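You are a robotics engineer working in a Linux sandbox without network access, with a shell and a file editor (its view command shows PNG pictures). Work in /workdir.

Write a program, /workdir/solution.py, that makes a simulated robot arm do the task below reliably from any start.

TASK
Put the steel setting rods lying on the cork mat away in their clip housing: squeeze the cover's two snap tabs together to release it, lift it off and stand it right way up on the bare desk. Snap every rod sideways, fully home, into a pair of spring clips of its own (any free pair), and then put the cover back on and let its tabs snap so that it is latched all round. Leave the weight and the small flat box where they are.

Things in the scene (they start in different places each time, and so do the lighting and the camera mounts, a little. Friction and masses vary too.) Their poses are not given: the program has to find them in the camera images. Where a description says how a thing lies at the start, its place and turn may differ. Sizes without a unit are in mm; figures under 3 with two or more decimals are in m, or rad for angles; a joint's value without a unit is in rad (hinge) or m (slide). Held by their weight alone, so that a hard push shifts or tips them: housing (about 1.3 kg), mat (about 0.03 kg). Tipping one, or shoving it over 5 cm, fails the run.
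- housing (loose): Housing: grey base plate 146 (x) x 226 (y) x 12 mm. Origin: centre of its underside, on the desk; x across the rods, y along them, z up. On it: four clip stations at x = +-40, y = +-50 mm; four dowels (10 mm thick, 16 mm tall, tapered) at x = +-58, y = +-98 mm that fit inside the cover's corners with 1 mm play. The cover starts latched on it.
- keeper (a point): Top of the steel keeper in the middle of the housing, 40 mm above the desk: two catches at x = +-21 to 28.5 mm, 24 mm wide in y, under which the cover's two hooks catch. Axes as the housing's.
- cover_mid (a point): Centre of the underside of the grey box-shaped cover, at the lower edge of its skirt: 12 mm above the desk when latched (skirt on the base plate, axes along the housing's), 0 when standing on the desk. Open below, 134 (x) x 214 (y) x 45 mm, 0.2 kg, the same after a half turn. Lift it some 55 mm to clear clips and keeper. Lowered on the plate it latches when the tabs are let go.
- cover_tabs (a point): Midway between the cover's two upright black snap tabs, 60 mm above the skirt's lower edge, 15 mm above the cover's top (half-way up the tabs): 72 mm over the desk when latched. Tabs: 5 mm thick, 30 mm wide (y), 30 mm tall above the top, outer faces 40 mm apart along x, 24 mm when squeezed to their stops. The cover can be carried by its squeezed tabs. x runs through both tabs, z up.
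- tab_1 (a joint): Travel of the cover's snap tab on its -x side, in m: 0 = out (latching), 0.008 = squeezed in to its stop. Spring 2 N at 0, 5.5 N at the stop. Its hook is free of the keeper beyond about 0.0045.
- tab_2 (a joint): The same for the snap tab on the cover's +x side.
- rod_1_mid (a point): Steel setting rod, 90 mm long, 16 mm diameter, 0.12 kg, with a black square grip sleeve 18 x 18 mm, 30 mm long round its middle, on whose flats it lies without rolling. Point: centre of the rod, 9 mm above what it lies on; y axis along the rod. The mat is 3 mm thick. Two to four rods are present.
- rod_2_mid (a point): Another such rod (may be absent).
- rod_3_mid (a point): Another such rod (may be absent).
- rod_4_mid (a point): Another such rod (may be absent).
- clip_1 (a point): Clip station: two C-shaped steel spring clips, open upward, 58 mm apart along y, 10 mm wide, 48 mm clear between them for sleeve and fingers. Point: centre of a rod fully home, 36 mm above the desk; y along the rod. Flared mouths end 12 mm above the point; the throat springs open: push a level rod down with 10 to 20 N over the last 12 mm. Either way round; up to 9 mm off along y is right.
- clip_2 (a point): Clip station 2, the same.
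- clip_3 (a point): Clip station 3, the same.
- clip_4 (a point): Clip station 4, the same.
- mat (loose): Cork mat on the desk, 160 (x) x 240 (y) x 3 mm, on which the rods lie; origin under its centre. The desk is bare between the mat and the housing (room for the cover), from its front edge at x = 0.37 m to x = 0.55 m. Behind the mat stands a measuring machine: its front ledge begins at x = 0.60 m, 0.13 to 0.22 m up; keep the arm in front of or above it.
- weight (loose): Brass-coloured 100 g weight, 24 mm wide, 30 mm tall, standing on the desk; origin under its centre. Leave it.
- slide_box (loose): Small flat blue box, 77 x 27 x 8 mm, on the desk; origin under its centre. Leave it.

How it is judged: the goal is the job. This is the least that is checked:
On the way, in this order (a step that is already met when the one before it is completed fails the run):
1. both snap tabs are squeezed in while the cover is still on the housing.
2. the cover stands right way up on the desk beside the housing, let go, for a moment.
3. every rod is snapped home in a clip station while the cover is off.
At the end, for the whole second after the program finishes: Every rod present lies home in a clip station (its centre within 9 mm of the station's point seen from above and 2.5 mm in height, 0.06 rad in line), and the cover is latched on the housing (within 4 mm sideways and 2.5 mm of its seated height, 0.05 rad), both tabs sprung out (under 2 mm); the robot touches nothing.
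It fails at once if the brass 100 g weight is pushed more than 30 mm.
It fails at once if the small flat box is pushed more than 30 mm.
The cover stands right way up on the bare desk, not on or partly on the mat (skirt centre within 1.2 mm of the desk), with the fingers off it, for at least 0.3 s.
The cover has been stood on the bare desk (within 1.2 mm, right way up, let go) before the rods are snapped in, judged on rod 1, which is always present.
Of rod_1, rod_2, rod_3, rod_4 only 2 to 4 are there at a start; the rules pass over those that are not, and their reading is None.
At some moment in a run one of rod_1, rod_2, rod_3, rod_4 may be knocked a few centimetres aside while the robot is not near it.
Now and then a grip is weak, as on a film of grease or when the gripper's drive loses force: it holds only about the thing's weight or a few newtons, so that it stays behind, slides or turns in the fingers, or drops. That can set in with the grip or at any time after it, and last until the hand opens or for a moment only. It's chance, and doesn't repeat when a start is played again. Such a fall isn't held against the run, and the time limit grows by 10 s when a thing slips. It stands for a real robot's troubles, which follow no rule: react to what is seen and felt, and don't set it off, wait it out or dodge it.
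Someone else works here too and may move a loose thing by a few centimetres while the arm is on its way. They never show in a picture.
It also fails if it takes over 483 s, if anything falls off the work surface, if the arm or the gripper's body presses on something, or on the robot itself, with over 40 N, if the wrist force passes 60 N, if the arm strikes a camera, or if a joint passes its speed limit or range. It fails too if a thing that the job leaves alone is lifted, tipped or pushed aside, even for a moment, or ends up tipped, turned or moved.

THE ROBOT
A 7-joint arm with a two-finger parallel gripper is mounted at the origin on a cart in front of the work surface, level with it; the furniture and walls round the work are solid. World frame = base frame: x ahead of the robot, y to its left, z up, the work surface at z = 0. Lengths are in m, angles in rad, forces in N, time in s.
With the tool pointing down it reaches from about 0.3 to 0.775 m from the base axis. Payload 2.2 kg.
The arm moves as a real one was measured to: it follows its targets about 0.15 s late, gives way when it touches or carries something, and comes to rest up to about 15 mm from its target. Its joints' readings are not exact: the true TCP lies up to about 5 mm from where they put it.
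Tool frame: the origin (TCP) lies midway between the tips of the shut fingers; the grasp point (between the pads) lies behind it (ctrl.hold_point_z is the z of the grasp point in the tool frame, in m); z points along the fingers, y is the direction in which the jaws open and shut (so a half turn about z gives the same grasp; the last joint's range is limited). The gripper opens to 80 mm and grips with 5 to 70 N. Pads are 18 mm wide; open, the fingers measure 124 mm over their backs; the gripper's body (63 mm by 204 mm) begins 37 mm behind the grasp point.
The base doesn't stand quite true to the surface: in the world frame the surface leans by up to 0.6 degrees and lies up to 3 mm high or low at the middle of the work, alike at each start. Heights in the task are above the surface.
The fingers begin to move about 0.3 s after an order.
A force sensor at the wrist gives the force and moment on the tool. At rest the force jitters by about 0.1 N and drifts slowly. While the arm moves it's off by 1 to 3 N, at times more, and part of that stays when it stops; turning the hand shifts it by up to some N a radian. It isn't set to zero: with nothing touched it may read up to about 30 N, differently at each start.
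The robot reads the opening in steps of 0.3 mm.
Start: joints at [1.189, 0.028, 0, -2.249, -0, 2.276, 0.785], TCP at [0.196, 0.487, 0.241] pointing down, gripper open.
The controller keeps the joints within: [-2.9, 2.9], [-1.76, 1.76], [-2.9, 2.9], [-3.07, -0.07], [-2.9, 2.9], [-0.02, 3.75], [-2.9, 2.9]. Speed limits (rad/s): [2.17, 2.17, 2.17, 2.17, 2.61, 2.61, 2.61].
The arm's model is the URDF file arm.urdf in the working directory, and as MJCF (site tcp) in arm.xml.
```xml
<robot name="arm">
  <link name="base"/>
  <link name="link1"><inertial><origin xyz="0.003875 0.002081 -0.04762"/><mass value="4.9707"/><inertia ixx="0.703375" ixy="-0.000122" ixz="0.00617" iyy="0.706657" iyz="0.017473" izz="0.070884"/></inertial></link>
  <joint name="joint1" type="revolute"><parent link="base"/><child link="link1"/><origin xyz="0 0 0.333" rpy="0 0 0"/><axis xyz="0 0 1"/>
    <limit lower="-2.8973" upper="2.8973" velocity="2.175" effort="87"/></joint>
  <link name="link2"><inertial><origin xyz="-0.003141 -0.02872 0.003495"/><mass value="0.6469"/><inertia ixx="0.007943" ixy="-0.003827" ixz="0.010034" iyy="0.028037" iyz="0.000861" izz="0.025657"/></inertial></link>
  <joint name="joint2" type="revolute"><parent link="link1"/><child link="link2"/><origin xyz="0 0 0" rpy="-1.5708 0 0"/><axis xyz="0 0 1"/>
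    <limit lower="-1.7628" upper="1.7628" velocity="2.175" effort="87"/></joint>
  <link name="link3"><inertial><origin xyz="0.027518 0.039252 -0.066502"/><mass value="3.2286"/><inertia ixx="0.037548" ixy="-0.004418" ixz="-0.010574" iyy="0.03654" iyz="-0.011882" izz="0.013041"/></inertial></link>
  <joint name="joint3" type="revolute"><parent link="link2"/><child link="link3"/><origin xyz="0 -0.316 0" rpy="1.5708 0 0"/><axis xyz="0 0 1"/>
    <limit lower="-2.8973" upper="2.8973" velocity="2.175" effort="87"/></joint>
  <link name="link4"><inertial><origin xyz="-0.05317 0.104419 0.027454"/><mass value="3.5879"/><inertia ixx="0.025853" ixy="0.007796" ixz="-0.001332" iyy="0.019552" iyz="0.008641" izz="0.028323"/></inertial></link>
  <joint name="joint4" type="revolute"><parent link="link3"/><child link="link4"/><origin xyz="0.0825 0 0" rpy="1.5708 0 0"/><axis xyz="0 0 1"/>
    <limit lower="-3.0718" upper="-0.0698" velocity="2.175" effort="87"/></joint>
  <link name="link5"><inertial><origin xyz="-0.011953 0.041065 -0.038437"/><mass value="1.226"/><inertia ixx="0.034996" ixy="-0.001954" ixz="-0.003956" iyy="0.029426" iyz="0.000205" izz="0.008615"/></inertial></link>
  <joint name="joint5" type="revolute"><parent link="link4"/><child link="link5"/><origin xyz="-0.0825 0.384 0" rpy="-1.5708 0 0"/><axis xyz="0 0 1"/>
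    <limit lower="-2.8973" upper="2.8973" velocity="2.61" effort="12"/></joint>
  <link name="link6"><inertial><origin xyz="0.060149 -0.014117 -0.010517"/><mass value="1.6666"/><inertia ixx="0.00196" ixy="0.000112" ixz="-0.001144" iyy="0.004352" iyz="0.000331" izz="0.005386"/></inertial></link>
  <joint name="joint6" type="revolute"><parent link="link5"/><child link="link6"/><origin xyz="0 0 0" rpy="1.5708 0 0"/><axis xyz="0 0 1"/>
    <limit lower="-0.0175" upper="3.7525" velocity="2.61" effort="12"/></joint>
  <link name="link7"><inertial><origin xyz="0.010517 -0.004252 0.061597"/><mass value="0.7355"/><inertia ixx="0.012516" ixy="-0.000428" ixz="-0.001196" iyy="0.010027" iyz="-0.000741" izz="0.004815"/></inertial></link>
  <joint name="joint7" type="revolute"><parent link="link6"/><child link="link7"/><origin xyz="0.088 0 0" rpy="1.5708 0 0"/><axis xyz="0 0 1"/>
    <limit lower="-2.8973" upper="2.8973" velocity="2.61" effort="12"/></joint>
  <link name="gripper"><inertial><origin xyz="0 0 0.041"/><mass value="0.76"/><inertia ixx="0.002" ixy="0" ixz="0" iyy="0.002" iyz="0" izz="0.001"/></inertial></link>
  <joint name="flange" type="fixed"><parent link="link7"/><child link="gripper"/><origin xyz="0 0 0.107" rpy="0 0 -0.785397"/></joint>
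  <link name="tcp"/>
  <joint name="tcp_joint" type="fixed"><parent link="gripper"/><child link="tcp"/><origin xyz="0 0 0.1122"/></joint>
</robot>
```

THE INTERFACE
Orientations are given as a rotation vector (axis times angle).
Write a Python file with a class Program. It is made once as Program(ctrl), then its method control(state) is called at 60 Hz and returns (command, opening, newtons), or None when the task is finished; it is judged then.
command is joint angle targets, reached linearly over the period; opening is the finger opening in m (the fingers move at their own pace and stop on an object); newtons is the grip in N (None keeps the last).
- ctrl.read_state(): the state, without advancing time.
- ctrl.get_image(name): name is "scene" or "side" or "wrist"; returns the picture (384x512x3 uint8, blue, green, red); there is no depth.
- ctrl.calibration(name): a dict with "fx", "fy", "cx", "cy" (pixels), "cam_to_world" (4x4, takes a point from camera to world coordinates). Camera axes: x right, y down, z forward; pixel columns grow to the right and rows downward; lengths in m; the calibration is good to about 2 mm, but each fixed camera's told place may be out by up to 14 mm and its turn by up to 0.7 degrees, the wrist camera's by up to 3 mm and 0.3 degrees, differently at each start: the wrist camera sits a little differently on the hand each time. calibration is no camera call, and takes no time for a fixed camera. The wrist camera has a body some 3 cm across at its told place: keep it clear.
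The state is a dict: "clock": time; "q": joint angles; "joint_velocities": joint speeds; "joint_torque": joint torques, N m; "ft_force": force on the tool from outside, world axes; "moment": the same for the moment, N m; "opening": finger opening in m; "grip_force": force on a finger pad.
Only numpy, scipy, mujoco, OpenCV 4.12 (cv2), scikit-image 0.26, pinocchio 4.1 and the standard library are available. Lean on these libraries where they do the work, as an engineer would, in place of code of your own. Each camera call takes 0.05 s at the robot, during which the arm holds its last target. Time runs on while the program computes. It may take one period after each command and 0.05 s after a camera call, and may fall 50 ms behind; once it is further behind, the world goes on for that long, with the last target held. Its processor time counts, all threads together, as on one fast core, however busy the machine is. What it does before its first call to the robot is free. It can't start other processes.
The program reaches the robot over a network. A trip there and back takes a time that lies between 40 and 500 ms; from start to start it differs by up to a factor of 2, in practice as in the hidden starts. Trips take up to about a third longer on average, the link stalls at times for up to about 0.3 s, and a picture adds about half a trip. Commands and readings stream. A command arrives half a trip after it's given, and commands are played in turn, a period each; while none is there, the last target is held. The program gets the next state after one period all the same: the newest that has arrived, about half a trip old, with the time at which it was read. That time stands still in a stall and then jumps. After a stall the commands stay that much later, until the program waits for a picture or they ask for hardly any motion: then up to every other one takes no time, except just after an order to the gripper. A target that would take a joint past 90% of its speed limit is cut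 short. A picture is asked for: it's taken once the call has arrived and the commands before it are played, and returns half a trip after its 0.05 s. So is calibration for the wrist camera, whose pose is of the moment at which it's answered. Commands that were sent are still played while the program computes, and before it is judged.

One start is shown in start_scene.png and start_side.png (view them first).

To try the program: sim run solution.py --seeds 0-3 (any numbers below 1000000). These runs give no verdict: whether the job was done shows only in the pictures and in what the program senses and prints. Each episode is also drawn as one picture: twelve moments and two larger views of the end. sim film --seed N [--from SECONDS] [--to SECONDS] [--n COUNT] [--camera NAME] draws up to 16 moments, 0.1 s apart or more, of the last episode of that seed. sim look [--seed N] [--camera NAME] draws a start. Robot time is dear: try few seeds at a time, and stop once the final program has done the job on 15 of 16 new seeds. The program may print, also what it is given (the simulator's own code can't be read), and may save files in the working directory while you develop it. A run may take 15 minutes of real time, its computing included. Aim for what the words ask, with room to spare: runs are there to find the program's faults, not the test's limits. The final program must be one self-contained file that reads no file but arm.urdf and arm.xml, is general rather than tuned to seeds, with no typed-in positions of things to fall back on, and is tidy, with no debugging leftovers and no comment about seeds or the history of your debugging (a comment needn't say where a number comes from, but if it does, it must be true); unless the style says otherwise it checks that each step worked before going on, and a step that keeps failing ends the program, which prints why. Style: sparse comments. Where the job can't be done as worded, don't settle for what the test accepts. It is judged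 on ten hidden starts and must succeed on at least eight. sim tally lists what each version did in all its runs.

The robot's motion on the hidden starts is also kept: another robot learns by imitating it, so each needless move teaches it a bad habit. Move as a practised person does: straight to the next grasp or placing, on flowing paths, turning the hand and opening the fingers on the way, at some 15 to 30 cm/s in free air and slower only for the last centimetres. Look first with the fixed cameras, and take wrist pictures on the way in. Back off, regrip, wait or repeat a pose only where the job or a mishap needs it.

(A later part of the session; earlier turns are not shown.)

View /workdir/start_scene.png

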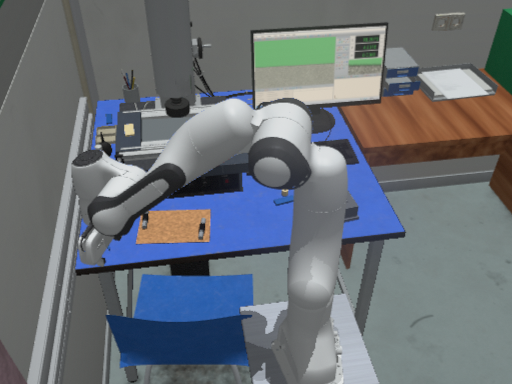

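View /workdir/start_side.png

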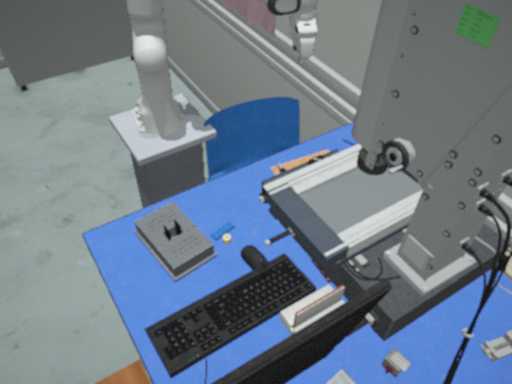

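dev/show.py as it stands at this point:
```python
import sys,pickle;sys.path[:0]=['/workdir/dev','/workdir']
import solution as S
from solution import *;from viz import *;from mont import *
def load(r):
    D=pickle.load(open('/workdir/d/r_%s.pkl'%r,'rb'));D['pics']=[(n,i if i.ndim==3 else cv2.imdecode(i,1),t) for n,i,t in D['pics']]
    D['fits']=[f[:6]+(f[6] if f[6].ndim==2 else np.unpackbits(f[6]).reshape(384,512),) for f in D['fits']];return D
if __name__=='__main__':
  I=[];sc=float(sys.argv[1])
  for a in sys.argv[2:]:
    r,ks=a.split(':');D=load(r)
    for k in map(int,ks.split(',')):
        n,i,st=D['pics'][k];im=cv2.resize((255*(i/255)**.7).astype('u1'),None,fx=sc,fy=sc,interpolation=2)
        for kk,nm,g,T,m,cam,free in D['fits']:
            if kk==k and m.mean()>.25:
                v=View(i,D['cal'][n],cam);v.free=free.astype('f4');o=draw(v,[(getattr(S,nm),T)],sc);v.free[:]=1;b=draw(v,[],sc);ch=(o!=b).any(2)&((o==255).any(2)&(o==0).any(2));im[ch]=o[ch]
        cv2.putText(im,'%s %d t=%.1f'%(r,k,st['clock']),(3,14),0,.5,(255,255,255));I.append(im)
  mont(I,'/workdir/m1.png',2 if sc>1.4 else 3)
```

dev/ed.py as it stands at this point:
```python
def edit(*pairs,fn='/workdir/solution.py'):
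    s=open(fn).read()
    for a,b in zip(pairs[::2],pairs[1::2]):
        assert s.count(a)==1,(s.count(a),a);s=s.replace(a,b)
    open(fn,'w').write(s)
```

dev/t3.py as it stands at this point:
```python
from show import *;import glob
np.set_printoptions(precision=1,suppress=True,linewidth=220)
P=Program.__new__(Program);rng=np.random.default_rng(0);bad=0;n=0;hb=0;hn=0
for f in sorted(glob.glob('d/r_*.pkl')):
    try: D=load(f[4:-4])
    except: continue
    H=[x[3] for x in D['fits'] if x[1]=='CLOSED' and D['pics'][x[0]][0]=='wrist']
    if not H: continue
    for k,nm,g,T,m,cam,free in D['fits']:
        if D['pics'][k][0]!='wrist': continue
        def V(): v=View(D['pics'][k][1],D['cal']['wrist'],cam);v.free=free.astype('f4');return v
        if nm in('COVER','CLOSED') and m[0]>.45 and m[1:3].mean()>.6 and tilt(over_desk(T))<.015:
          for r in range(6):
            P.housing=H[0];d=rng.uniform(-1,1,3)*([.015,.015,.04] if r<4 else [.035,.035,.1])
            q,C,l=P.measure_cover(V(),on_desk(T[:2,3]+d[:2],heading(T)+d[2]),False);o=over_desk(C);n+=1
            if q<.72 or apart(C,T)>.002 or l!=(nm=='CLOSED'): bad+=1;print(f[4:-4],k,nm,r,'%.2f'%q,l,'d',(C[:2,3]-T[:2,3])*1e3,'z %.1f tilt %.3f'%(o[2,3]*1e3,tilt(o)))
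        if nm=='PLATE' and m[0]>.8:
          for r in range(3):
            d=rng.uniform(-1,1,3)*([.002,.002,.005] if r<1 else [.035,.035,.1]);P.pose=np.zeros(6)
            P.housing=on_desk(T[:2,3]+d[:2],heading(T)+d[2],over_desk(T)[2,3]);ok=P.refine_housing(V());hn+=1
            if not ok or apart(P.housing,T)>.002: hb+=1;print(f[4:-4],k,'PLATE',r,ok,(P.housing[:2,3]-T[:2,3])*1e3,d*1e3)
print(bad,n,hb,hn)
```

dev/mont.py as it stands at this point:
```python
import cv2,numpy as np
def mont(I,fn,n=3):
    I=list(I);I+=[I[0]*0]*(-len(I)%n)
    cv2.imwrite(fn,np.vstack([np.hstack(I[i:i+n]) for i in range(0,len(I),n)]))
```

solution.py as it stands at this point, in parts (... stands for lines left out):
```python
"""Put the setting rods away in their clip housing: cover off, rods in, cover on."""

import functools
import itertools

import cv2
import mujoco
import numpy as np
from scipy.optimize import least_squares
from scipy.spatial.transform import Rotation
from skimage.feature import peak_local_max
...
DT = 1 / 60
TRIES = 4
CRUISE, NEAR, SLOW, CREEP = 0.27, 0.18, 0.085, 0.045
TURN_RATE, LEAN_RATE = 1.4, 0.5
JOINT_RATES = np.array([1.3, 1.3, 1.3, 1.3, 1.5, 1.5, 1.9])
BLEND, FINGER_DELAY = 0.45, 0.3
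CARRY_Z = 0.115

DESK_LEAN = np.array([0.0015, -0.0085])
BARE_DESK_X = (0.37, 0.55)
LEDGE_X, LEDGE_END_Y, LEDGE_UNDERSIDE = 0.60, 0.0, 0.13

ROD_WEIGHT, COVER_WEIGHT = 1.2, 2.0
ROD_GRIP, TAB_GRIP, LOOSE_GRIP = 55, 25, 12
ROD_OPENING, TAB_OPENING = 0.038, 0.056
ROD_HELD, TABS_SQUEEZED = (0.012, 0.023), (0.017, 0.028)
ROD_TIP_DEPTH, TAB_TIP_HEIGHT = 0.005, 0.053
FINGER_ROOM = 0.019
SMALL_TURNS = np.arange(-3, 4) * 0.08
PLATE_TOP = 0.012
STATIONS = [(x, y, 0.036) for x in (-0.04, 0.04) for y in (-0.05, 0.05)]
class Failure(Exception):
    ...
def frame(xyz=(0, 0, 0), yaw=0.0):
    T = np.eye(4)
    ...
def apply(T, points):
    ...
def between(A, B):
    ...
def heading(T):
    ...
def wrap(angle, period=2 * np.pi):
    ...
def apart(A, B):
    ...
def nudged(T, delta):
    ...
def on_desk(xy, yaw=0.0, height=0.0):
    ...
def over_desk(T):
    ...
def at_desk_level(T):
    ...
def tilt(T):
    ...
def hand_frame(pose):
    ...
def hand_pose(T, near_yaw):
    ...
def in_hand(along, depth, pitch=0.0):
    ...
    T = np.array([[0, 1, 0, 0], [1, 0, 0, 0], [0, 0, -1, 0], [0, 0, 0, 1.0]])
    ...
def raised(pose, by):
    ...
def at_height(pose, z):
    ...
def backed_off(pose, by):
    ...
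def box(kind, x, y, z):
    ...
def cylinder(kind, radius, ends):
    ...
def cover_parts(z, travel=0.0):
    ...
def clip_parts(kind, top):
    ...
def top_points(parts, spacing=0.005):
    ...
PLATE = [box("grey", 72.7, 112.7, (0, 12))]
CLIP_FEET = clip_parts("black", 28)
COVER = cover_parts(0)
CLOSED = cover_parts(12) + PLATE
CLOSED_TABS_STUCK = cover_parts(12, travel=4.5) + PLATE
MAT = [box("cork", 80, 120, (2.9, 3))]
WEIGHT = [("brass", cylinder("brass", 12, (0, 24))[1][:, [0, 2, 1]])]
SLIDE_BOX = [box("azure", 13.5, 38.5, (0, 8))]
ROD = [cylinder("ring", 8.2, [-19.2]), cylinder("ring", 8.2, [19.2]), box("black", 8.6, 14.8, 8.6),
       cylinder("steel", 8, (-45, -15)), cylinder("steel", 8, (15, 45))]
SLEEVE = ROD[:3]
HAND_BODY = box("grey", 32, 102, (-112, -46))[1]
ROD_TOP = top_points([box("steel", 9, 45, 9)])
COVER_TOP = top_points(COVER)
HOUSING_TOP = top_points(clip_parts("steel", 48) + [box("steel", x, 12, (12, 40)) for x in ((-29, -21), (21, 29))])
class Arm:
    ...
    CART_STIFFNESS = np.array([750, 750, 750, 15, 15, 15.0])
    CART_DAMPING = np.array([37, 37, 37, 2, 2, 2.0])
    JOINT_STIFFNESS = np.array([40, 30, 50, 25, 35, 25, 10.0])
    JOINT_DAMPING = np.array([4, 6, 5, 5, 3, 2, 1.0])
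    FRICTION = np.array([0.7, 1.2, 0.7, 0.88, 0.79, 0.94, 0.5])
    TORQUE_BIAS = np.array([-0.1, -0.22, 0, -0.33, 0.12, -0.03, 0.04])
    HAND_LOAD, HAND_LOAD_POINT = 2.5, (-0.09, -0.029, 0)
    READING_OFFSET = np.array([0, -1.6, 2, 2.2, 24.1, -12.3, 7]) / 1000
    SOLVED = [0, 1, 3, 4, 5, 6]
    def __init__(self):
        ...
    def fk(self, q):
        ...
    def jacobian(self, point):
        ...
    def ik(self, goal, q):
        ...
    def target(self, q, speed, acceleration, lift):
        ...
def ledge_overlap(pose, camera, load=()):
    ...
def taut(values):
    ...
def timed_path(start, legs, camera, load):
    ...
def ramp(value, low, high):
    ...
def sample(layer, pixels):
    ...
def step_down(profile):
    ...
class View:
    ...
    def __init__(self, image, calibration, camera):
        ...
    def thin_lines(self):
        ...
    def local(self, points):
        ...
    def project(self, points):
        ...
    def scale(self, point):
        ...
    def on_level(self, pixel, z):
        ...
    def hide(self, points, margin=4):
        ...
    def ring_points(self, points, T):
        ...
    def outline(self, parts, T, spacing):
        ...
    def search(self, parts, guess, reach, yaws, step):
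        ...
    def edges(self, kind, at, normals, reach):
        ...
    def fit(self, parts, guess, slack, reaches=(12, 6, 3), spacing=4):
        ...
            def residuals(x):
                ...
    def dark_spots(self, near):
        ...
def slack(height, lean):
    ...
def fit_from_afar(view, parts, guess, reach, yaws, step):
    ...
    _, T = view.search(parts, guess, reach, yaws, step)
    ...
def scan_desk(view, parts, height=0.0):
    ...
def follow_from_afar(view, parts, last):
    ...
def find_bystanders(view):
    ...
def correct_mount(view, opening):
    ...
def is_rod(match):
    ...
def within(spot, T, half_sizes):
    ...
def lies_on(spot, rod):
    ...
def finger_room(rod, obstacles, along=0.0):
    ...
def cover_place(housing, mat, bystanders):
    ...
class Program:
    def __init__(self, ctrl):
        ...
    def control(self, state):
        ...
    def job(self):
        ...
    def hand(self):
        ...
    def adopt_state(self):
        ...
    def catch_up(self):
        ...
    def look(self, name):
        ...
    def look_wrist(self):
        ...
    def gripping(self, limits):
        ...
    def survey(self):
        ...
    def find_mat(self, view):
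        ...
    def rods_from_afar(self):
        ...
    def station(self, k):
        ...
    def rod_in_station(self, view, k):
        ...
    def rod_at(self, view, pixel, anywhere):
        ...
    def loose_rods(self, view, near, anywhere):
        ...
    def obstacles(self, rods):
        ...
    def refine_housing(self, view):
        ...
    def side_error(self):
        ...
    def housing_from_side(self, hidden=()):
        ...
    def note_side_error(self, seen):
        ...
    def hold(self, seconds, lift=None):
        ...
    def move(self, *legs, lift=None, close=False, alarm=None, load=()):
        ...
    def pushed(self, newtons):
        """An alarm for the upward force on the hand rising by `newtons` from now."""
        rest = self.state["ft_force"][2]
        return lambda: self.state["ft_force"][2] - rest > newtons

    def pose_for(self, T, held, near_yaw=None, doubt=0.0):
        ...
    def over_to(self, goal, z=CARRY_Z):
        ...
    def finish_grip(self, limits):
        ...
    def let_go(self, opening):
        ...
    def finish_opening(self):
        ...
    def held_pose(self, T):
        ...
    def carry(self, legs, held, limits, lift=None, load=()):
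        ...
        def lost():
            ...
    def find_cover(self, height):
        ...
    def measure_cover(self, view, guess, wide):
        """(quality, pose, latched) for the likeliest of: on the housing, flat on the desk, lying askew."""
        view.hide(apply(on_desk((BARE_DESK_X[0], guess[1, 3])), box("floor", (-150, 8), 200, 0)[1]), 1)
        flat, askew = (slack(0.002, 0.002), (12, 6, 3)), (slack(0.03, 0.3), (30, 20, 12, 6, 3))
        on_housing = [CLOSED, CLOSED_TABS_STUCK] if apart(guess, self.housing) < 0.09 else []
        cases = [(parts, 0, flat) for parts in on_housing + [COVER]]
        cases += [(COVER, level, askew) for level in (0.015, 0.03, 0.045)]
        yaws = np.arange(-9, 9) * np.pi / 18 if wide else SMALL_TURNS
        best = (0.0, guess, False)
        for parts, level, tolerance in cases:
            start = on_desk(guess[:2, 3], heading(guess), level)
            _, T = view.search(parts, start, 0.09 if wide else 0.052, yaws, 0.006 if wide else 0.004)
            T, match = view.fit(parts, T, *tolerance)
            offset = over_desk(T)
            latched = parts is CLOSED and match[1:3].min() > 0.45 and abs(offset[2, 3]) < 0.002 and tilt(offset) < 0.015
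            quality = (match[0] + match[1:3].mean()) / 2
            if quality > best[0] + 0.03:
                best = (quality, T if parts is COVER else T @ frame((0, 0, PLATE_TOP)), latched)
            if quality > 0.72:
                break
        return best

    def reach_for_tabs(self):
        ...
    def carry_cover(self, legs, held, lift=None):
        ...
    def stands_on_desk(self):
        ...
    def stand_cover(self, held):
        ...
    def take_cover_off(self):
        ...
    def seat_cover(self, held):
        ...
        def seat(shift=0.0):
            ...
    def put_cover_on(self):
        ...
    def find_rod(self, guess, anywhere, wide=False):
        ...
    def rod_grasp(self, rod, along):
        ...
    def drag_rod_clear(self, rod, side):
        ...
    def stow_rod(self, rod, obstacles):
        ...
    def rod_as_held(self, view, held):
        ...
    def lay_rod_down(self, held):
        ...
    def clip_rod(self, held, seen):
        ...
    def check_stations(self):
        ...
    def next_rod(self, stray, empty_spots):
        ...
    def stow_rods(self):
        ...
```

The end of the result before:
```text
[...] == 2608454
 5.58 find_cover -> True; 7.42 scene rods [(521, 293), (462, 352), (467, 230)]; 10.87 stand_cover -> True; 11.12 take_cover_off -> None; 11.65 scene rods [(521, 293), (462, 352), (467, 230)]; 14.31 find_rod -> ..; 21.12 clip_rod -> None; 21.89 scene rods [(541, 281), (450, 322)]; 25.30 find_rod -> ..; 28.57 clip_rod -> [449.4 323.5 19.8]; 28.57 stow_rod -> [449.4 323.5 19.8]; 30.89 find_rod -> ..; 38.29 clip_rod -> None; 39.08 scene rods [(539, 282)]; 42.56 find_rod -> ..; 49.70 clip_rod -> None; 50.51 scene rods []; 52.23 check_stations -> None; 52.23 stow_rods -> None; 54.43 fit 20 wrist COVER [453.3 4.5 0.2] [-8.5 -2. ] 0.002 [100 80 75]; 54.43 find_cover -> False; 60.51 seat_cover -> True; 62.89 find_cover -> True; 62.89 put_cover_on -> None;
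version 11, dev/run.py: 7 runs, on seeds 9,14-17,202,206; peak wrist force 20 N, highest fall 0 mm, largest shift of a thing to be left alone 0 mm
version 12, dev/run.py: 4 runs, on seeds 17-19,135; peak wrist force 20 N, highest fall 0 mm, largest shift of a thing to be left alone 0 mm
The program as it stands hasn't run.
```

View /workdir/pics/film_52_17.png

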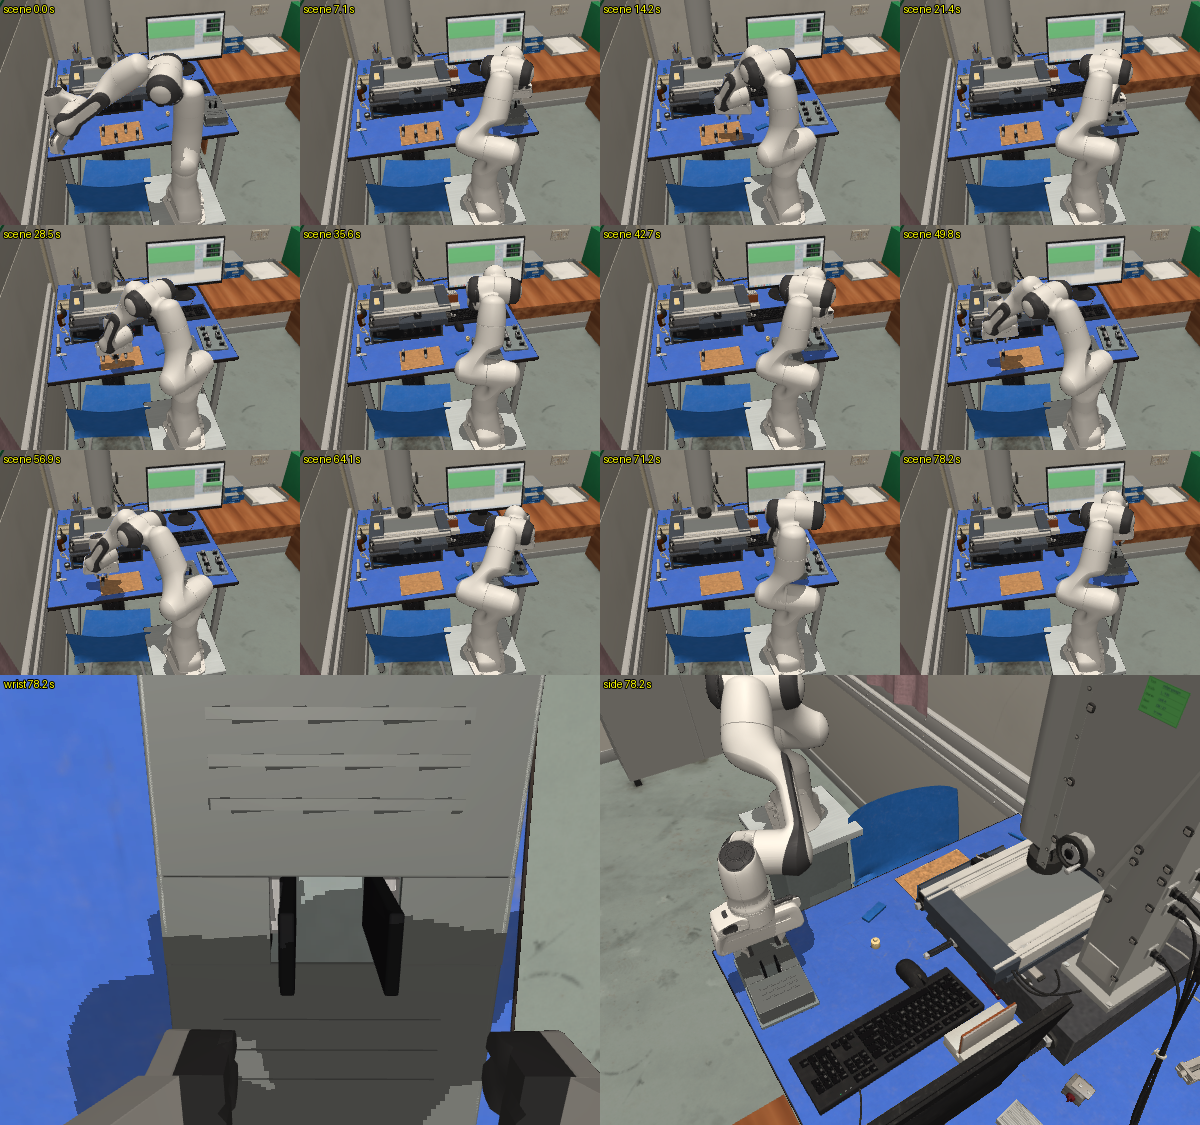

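```bash
cd /workdir && cat > dev/t.py <<'E'
from show import *
np.set_printoptions(precision=1,suppress=True,linewidth=220);A=Arm()
for i,a,b,st in (('2397098',51.9,53.2,8),('2608454',27,28.3,8),('1171822',16.2,17.4,8),('1171822',22,23.3,8),('2731453',15.5,17.3,3)):
    print(i)
    for l in [l for l in load(i)['log'] if a<l[0]['clock']<b][::st]:
        s=l[0];print('  %.2f'%s['clock'],A.fk(s['q'])[:3,3]*1e3,l[3][:3]*1e3,'o %.1f g %.1f'%(s['opening']*1e3,s['grip_force']),s['ft_force'])
E
python3 dev/t.py; sed -n '/ 14.46/,/ 30.94/p' d/r_2731453.txt | grep -E "ROD|sync" | cut -c1-120; python3 dev/show.py 1.5 2731453:5,6
```

View /workdir/m1.png

```text
2397098
  52.01 [520.2 336.6   8.2] [520.2 336.6   8.2] o 17.7 g 55.0 [ 4.5 -2.4 -1.7]
  52.15 [520.2 336.6   8.2] [520.2 336.6  10. ] o 18.0 g 13.8 [ 4.6 -2.3 -2. ]
  52.29 [520.2 336.6   8.2] [520.2 336.6  22. ] o 18.0 g 8.1 [ 4.6 -2.2 -1.9]
  52.42 [520.2 336.6   8.2] [520.3 335.8  44.2] o 18.0 g 8.1 [ 4.6 -2.2 -1.9]
  52.55 [520.5 336.7   8.8] [521.4 326.4  68. ] o 18.0 g 8.1 [ 4.4 -2.9 -3.2]
  52.68 [521.1 337.   17.2] [523.9 303.7  91.3] o 18.0 g 8.1 [ 4.6 -3.3 -3.4]
  52.82 [521.9 337.2  38.6] [524.  276.4 108.3] o 4.1 g 0.0 [ 4.2 -3.1 -2.7]
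  52.96 [522.6 331.1  65.4] [521.7 260.5 112.9] o 0.5 g 0.0 [ 5.9 -1.7 -0.9]
  53.09 [524.7 310.8  87.8] [521.4 259.1 113.1] o 0.5 g 0.0 [ 2.8 -1.7 -0.7]
2608454
  27.12 [448.8 323.1   7. ] [448.9 323.1   7. ] o 17.7 g 55.0 [-3.5 -6.   5. ]
  27.27 [448.8 323.1   7. ] [448.9 323.1   8.9] o 17.7 g 30.9 [-3.5 -5.9  5.2]
  27.41 [448.9 323.1   7. ] [448.9 323.1  20.9] o 18.0 g 8.3 [-3.4 -5.9  5.3]
  27.53 [448.9 323.1   7. ] [449.1 322.4  43. ] o 18.0 g 8.2 [-3.5 -5.9  5.3]
  27.68 [449.1 323.3   7.9] [452.3 313.5  67. ] o 18.0 g 8.2 [-3.6 -6.1  3.7]
  27.81 [449.5 323.4  16.3] [459.9 292.3  90.6] o 18.0 g 8.2 [-4.3 -6.   3.1]
  27.93 [450.2 323.7  35.9] [468.3 266.1 108. ] o 4.9 g 0.0 [-2.7 -6.4  4.9]
  28.07 [452.  319.4  61.4] [472.4 250.4 112.7] o 0.5 g 0.0 [-4.3 -4.8  5.6]
  28.21 [459.  299.3  86.9] [472.8 249.1 113. ] o 0.5 g 0.0 [-4.6 -5.6  3.7]
1171822
  16.31 [470.9 180.    6.9] [470.9 180.    6.9] o 17.7 g 55.0 [-4.5 -7.   4.7]
  16.45 [470.9 180.    6.9] [470.9 180.    8.8] o 18.0 g 17.7 [-4.3 -7.   4.7]
  16.57 [470.9 180.    7. ] [470.9 180.   20.8] o 18.0 g 13.2 [-4.4 -7.1  4.7]
  16.71 [470.9 180.    6.9] [470.9 179.2  42.9] o 18.0 g 13.2 [-4.5 -7.   4.8]
  16.85 [471.  180.1   7.5] [470.9 169.8  66.9] o 18.0 g 13.2 [-4.3 -7.1  3. ]
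  16.97 [471.3 180.1  13.3] [470.8 147.3  90.5] o 18.0 g 13.2 [-4.8 -6.4  2.2]
  17.12 [471.9 180.2  34.6] [470.8 120.9 108.3] o 5.7 g 0.0 [-4.9 -7.3  3.8]
  17.24 [472.3 176.7  58.2] [470.8 105.4 113.2] o 0.5 g 0.0 [-4.3 -6.4  4.1]
  17.38 [472.3 158.9  82.3] [470.8 103.4 113.6] o 0.5 g 0.0 [-4.3 -7.   3.6]
1171822
  22.12 [471.9 180.4   7.2] [471.9 180.4   7.2] o 17.7 g 55.0 [-4.4 -7.5  4.6]
  22.26 [471.9 180.4   7.2] [471.9 180.4   9.1] o 18.0 g 23.2 [-4.4 -7.4  4.6]
  22.39 [471.9 180.4   7.2] [471.9 180.4  21.1] o 18.0 g 5.2 [-4.4 -7.2  4.5]
  22.51 [471.9 180.4   7.2] [471.9 179.6  43.2] o 18.0 g 5.2 [-4.5 -7.2  4.5]
  22.65 [472.  180.4   7.5] [471.8 170.2  67.1] o 18.0 g 5.2 [-4.3 -7.5  3.5]
  22.77 [472.4 180.5  12.6] [471.8 147.6  90.7] o 18.0 g 5.2 [-4.4 -6.7  3. ]
  22.92 [473.1 180.5  31.9] [471.7 121.2 108.4] o 7.6 g 0.0 [-3.8 -6.5  4.3]
  23.05 [473.4 177.6  57. ] [471.6 105.7 113.3] o 0.5 g 0.0 [-2.8 -5.1  4.1]
  23.19 [473.2 159.3  82.6] [471.6 103.6 113.6] o 0.5 g 0.0 [-2.9 -5.9  5.1]
2731453
  15.51 [489.5 209.5  57.2] [487.9 210.   32.6] o 12.2 g 0.0 [-0.6 -7.2 -0.6]
  15.54 [488.9 209.6  53.4] [487.9 210.   30.3] o 9.0 g 0.0 [-0.6 -7.7 -0.8]
  15.61 [488.2 209.7  47.8] [487.9 210.   28.1] o 3.0 g 0.0 [-0.4 -8.5 -0.9]
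  15.65 [488.2 209.7  45.5] [487.9 210.   26. ] o 1.1 g 0.0 [-0.5 -8.1 -1.2]
  15.71 [488.3 209.8  43.1] [487.9 210.   24.2] o 0.5 g 0.0 [ 0.  -8.3  0. ]
  15.75 [488.4 209.9  41.6] [487.9 210.   22.8] o 0.5 g 0.0 [ 0.5 -8.5 -0.2]
  15.80 [488.4 209.9  39.6] [487.9 210.   21.8] o 0.5 g 0.0 [-0.1 -8.3  0.5]
  15.85 [488.4 209.9  37.4] [487.9 210.   21.3] o 0.5 g 0.0 [-0.7 -8.2  0.6]
  15.90 [488.3 209.9  35. ] [487.9 210.   21.1] o 0.5 g 0.0 [-0.7 -8.6  0.8]
  15.96 [488.2 209.9  32.2] [487.9 210.   21.1] o 0.5 g 0.0 [-0.4 -8.3  0.9]
  16.01 [488.1 209.9  29.8] [487.9 210.   21.1] o 0.5 g 0.0 [-0.3 -8.7  0.8]
  16.06 [488.1 209.9  27.3] [487.9 210.   21.1] o 0.5 g 0.0 [-0.3 -8.1  0.6]
  16.10 [487.9 209.8  25.3] [487.9 210.   21.1] o 0.5 g 0.0 [-0.3 -7.7 -0.2]
  16.16 [487.9 209.9  23. ] [487.9 209.9  21.1] o 0.5 g 17.3 [-11.  -12.3  31. ]
  16.21 [488.3 210.   23.3] [487.9 209.5  21.1] o 0.5 g 1.8 [-1.2 -8.7  3.7]
  16.25 [488.3 210.   23.2] [487.8 209.   21.1] o 0.5 g 2.6 [-1.8 -8.9  5.9]
  16.29 [488.3 210.   23.2] [487.8 208.6  21.1] o 0.5 g 2.7 [-1.5 -9.   6. ]
  16.35 [488.3 210.   23.2] [487.8 208.3  21.1] o 0.5 g 3.3 [-1.9 -9.1  6.9]
  16.40 [488.3 210.   23.2] [487.8 208.3  21.1] o 0.5 g 3.3 [-1.9 -9.   7. ]
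  16.46 [488.3 210.   23.2] [487.8 208.3  21.1] o 0.5 g 3.4 [-1.7 -9.   7.1]
  16.86 [488.2 209.9  23.1] [488.2 209.9  23.1] o 0.5 g 3.7 [-0.6 -7.3  7.7]
  16.90 [488.2 209.9  23.1] [488.2 209.9  23.4] o 0.5 g 3.6 [-0.6 -7.3  7.6]
  16.95 [488.2 209.9  23.1] [488.2 209.9  24.4] o 0.5 g 3.6 [-0.6 -7.3  7.7]
  17.00 [488.2 209.9  23.1] [488.2 209.9  26.7] o 0.5 g 3.6 [-0.6 -7.3  7.7]
  17.05 [488.2 209.9  23.1] [488.2 209.9  30.5] o 0.5 g 3.6 [-0.5 -7.2  7.6]
  17.11 [488.2 209.9  23.1] [488.2 209.9  35.3] o 0.5 g 3.6 [-0.5 -7.2  7.6]
  17.15 [488.2 209.9  23.1] [488.2 209.9  40.2] o 0.5 g 3.6 [-0.6 -7.2  7.6]
  17.20 [488.2 209.9  23.1] [488.2 209.9  44.1] o 0.5 g 3.6 [-0.6 -7.3  7.7]
  17.25 [488.3 209.9  23.3] [488.2 209.9  46.6] o 0.5 g 2.9 [-0.9 -7.6  5.3]
 14.46    fit 5 wrist ROD [509.2 239.8  12. ] [-8.6 -2.5] 1.635 [100 100  97  94  97]
 14.46    fit 5 wrist ROD [488.5 216.   12.1] [-8.1  0.2] 1.481 [100 100  93 100 100]
 16.81    sync err [ 0.4  1.6  2.   2.2 -3.4  0.6] F [-0.5 -7.3  7.6] o 0.0005
 19.93    fit 6 wrist ROD [510.  240.2  10.9] [-7.9 -2.9] 1.635 [100 100  91  93  97]
 19.93    fit 6 wrist ROD [489.5 216.2  11.8] [-8.7 -0.9] 1.48 [100 100  91 100  97]
 22.27    sync err [ 0.5  2.1  2.4  2.9 -4.7  1.1] F [-0.4 -7.   7.7] o 0.0005
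 25.41    fit 7 wrist ROD [510.  240.3  10.9] [-7.6 -2.9] 1.636 [100 100  93  94  97]
 25.41    fit 7 wrist ROD [490.1 216.4  11.6] [-8.8 -1.1] 1.481 [100 100  91 100 100]
```

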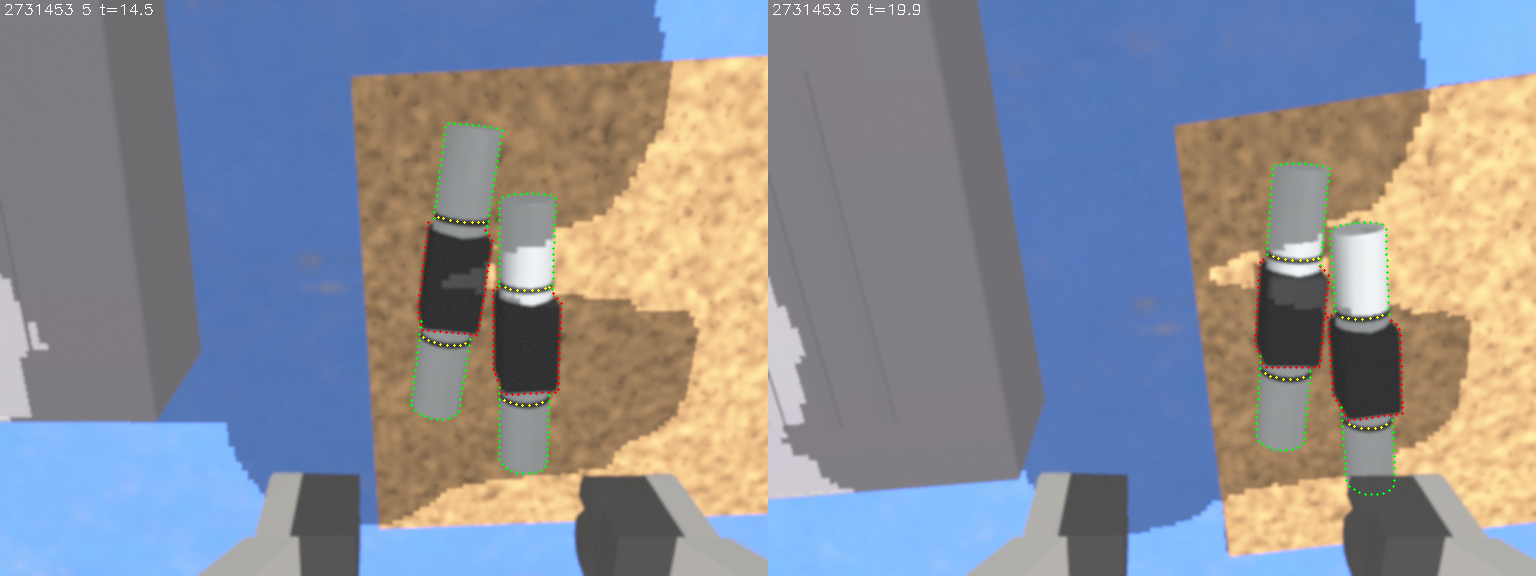

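```bash
cd /workdir && cat > dev/e.py <<'E'
from ed import edit
edit('import functools\n','import collections\nimport functools\n')
edit('''        """An alarm for the upward force on the hand rising by `newtons` from now."""
        rest = self.state["ft_force"][2]
        return lambda: self.state["ft_force"][2] - rest > newtons
''','''        """An alarm for the upward force on the hand rising by `newtons` from now, for more than a tap."""
        rest = self.state["ft_force"][2]
        recent = collections.deque([rest], maxlen=3)

        def alarm():
            recent.append(self.state["ft_force"][2])
            return min(recent) - rest > newtons

        return alarm
''')
edit('BARE_DESK_X = (0.37, 0.55)\n','BARE_DESK_X, DESK_END_Y = (0.37, 0.55), -0.435\n')
edit('''        view.hide(apply(on_desk((BARE_DESK_X[0], guess[1, 3])), box("floor", (-150, 8), 200, 0)[1]), 1)
''','''        # The floor beyond the desk's edges is as grey as the cover.
        view.hide(apply(on_desk((BARE_DESK_X[0], guess[1, 3])), box("floor", (-150, 8), 200, 0)[1]), 1)
        view.hide(apply(on_desk((guess[0, 3], DESK_END_Y)), box("floor", 200, (-150, 8), 0)[1]), 1)
''')
E
PYTHONPATH=dev python3 dev/e.py; python3 dev/t3.py | grep -v PLATE; cat > dev/t.py <<'E'
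from show import *
D=load('2397098');k,nm,g,T,m,cam,free=[f for f in D['fits'] if f[1]=='CLOSED'][-1]
v=View(D['pics'][k][1],D['cal']['wrist'],cam)
for u in ((470,60),(455,200),(440,330)):
    row=v.image[u[1],400:]; e=400+np.where(row[:,0]-row[:,2]>50)[0].max() if (row[:,0]-row[:,2]>50).any() else None
    if e: print(v.on_level(np.array([e,u[1]]),0))
E
python3 dev/t.py
```

```text
4032253 2 CLOSED 4 0.94 False d [-0.3 -0.1] z 11.8 tilt 0.001
9703905 2 COVER 0 0.99 True d [ 0.5 -0. ] z 12.2 tilt 0.004
9703905 2 COVER 1 0.97 True d [ 0.4 -0. ] z 12.2 tilt 0.004
9703905 2 COVER 2 0.99 True d [ 0.4 -0. ] z 12.2 tilt 0.004
9703905 2 COVER 3 0.99 True d [ 0.4 -0. ] z 12.2 tilt 0.004
9703905 2 COVER 4 0.99 True d [ 0.4 -0. ] z 12.2 tilt 0.004
9703905 2 COVER 5 0.98 True d [ 0.4 -0. ] z 12.2 tilt 0.004
7 642 14 462
[ 0.53138843 -0.43537781  0.        ]
```

```bash
cd /workdir && awk 'length>120' solution.py; md5sum solution.py; sim run solution.py --seeds 300-303 | grep -v drawn; sim run solution.py --seeds 304-307 | grep -v drawn; sim tally | tail -1
```

```text
75f63f6730e1b7b2028d00628a46de75  solution.py
seed 300: ran (72.28 s, 1.45 s of it while the program computed)
  peaks (forces smoothed over 0.04 s; joint_speed as a share of its limit): {'wrist_N': 18.46, 'joint_speed': 0.42}
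  printed:
    Done: 4 rods clipped in, cover latched.
seed 301: ran (76.01 s, 1.32 s of it while the program computed)
  peaks (forces smoothed over 0.04 s; joint_speed as a share of its limit): {'wrist_N': 19.39, 'joint_speed': 0.45}
  printed:
    Done: 4 rods clipped in, cover latched.
seed 302: ran (76.86 s, 1.53 s of it while the program computed)
  peaks (forces smoothed over 0.04 s; joint_speed as a share of its limit): {'wrist_N': 20.52, 'joint_speed': 0.46}
  printed:
    Done: 4 rods clipped in, cover latched.
seed 303: ran (60.82 s, 1.35 s of it while the program computed)
  peaks (forces smoothed over 0.04 s; joint_speed as a share of its limit): {'wrist_N': 19.78, 'joint_speed': 0.71}
  printed:
    Done: 3 rods clipped in, cover latched.
4 run
seed 304: ran (78.06 s, 2.02 s of it while the program computed)
  peaks (forces smoothed over 0.04 s; joint_speed as a share of its limit): {'wrist_N': 29.68, 'joint_speed': 0.45}
  printed:
    Done: 4 rods clipped in, cover latched.
seed 305: ran (73.19 s, 1.44 s of it while the program computed)
  peaks (forces smoothed over 0.04 s; joint_speed as a share of its limit): {'wrist_N': 29.81, 'joint_speed': 0.51}; upsets: ['rod_2 knocked at 19.4 s']
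  printed:
    Done: 4 rods clipped in, cover latched.
seed 306: ran (58.82 s, 0.95 s of it while the program computed)
  peaks (forces smoothed over 0.04 s; joint_speed as a share of its limit): {'wrist_N': 19.54, 'joint_speed': 0.43}
  printed:
    Done: 3 rods clipped in, cover latched.
seed 307: ran (60.1 s, 1.14 s of it while the program computed)
  peaks (forces smoothed over 0.04 s; joint_speed as a share of its limit): {'wrist_N': 19.08, 'joint_speed': 0.73}
  printed:
    Done: 3 rods clipped in, cover latched.
4 run
version 13, solution.py as it stands: 8 runs, on seeds 300-307; peak wrist force 30 N, highest fall 0 mm, largest shift of a thing to be left alone 0 mm
```

```bash
cd /workdir && sim run solution.py --seeds 308-311 | grep -v drawn; sim run solution.py --seeds 312-315 | grep -v drawn; sim tally | tail -1; python3 - <<'E'
import cv2,glob,numpy as np,sys
sys.path.insert(0,'dev');from mont import mont
for part,rng in enumerate((range(300,308),range(308,316))):
    R=[]
    for s in rng:
        im=cv2.imread(sorted(glob.glob('pics/film_*_%d.png'%s))[-1])
        o=np.hstack([im[0:225,0:300],im[450:675,900:1200],cv2.resize(im[675:,:600],(300,225))]);cv2.putText(o,str(s),(130,16),0,.6,(0,255,255),2);R.append(o)
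    mont(R,'m%d.png'%(part+1),2)
E
```

View /workdir/m1.png

View /workdir/m2.png

```text
seed 308: ran (57.78 s, 1.07 s of it while the program computed)
  peaks (forces smoothed over 0.04 s; joint_speed as a share of its limit): {'wrist_N': 18.19, 'joint_speed': 0.46}
  printed:
    Done: 3 rods clipped in, cover latched.
seed 309: ran (75.88 s, 1.38 s of it while the program computed)
  peaks (forces smoothed over 0.04 s; joint_speed as a share of its limit): {'wrist_N': 18.58, 'joint_speed': 0.43}; upsets: ['rod_1 knocked at 41.2 s']
  printed:
    Done: 4 rods clipped in, cover latched.
seed 310: ran (69.86 s, 1.06 s of it while the program computed)
  peaks (forces smoothed over 0.04 s; joint_speed as a share of its limit): {'wrist_N': 17.64, 'joint_speed': 0.51}
  printed:
    Done: 4 rods clipped in, cover latched.
seed 311: ran (72.56 s, 1.08 s of it while the program computed)
  peaks (forces smoothed over 0.04 s; joint_speed as a share of its limit): {'wrist_N': 17.33, 'joint_speed': 0.44}; upsets: ['rod_2 knocked at 47.6 s']
  printed:
    Done: 4 rods clipped in, cover latched.
4 run
seed 312: ran (51.6 s, 0.83 s of it while the program computed)
  peaks (forces smoothed over 0.04 s; joint_speed as a share of its limit): {'wrist_N': 17.4, 'joint_speed': 0.67}; upsets: ['rod_3 knocked at 25.7 s']
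  printed:
    Done: 2 rods clipped in, cover latched.
seed 313: ran (48.08 s, 0.72 s of it while the program computed)
  peaks (forces smoothed over 0.04 s; joint_speed as a share of its limit): {'wrist_N': 17.34, 'joint_speed': 0.7}
  printed:
    Done: 2 rods clipped in, cover latched.
seed 314: ran (47.68 s, 0.62 s of it while the program computed)
  peaks (forces smoothed over 0.04 s; joint_speed as a share of its limit): {'wrist_N': 17.68, 'joint_speed': 0.54}; upsets: ['rod_4 knocked at 38.8 s']
  printed:
    Done: 2 rods clipped in, cover latched.
seed 315: ran (68.13 s, 1.48 s of it while the program computed)
  peaks (forces smoothed over 0.04 s; joint_speed as a share of its limit): {'wrist_N': 19.36, 'joint_speed': 0.46}
  printed:
    Done: 4 rods clipped in, cover latched.
4 run
version 13, solution.py as it stands: 16 runs, on seeds 300-315; peak wrist force 30 N, highest fall 0 mm, largest shift of a thing to be left alone 0 mm
```

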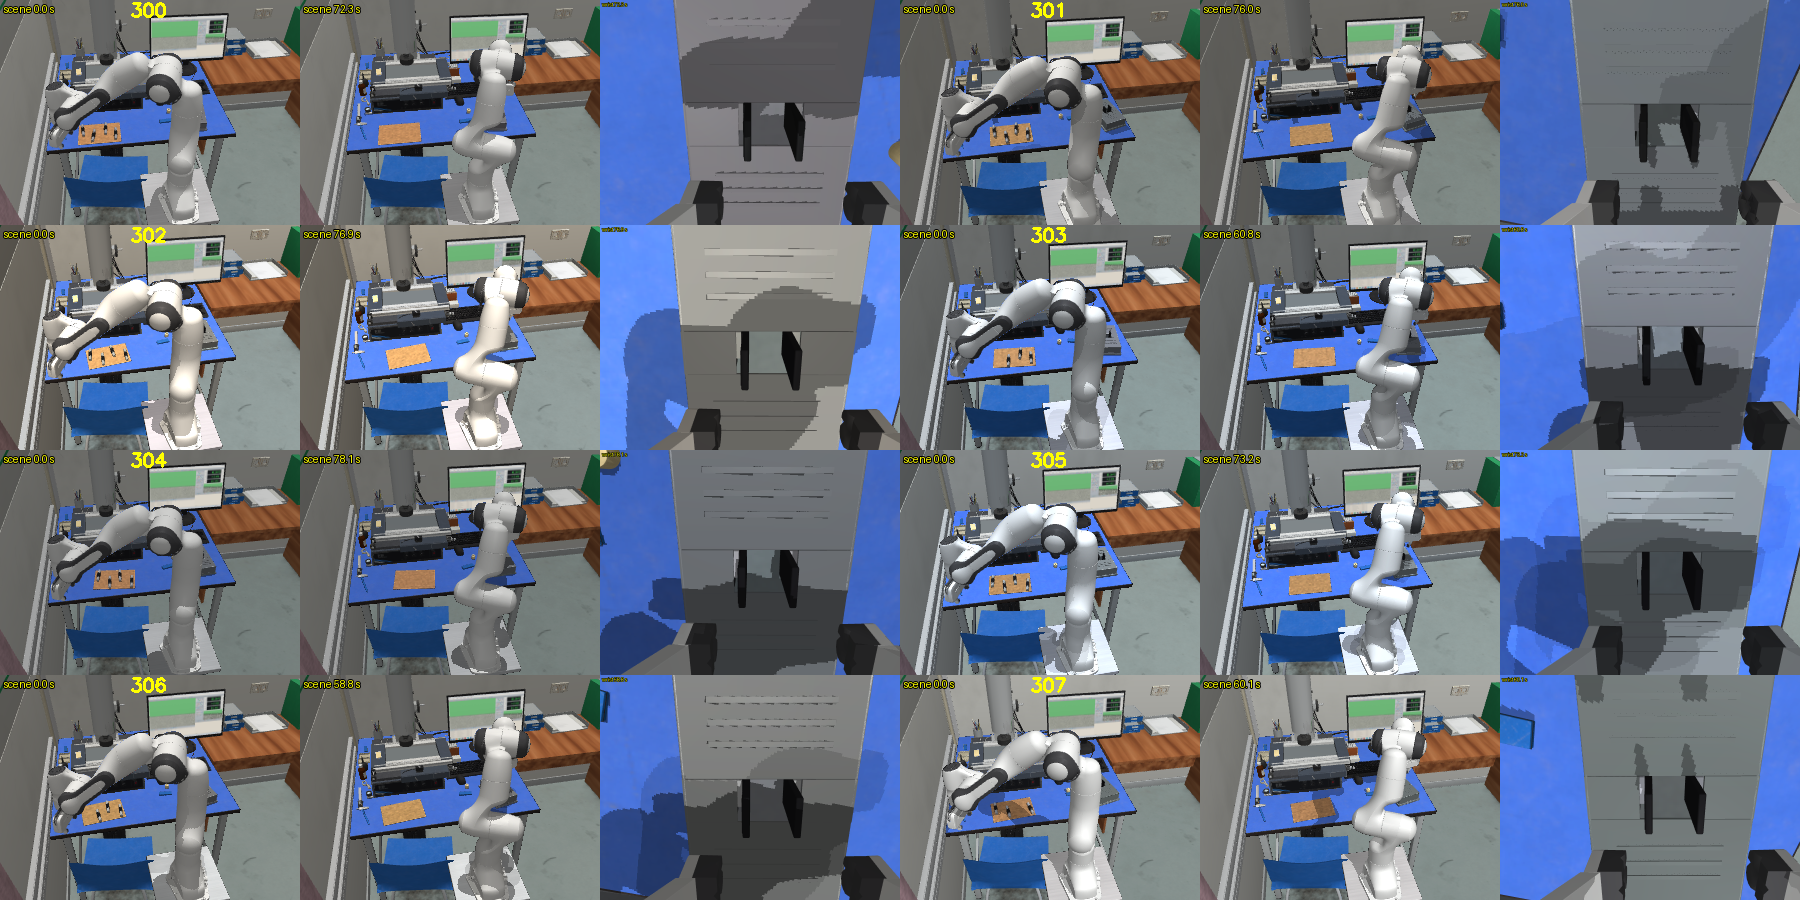

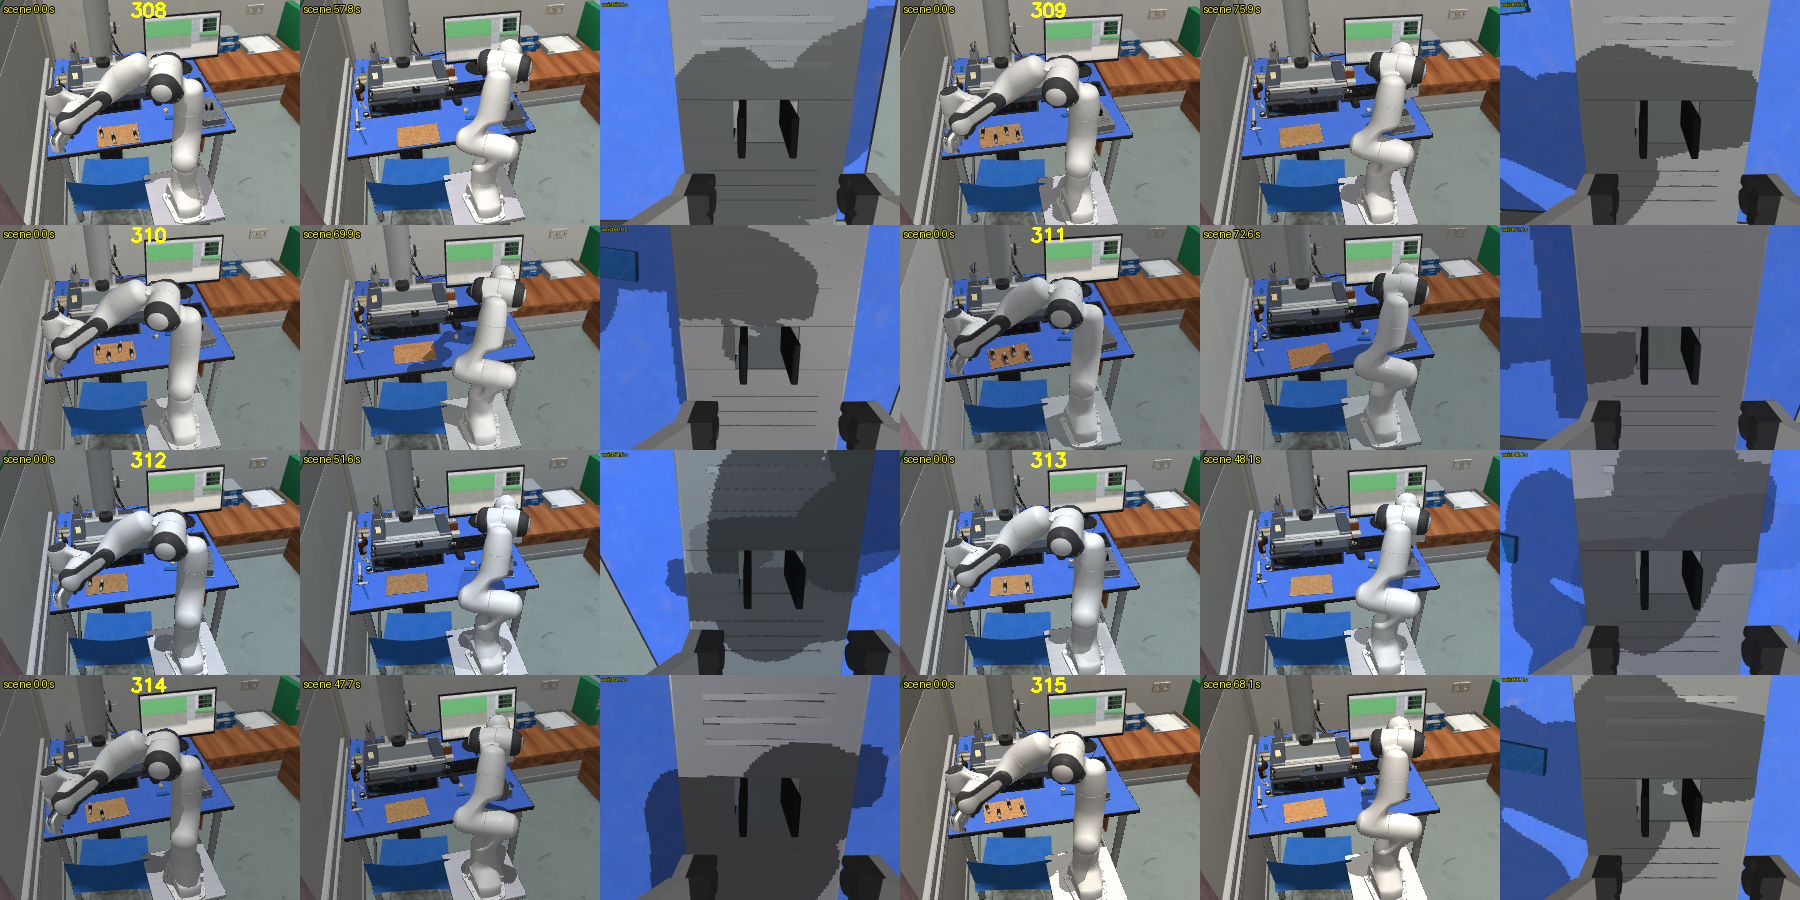

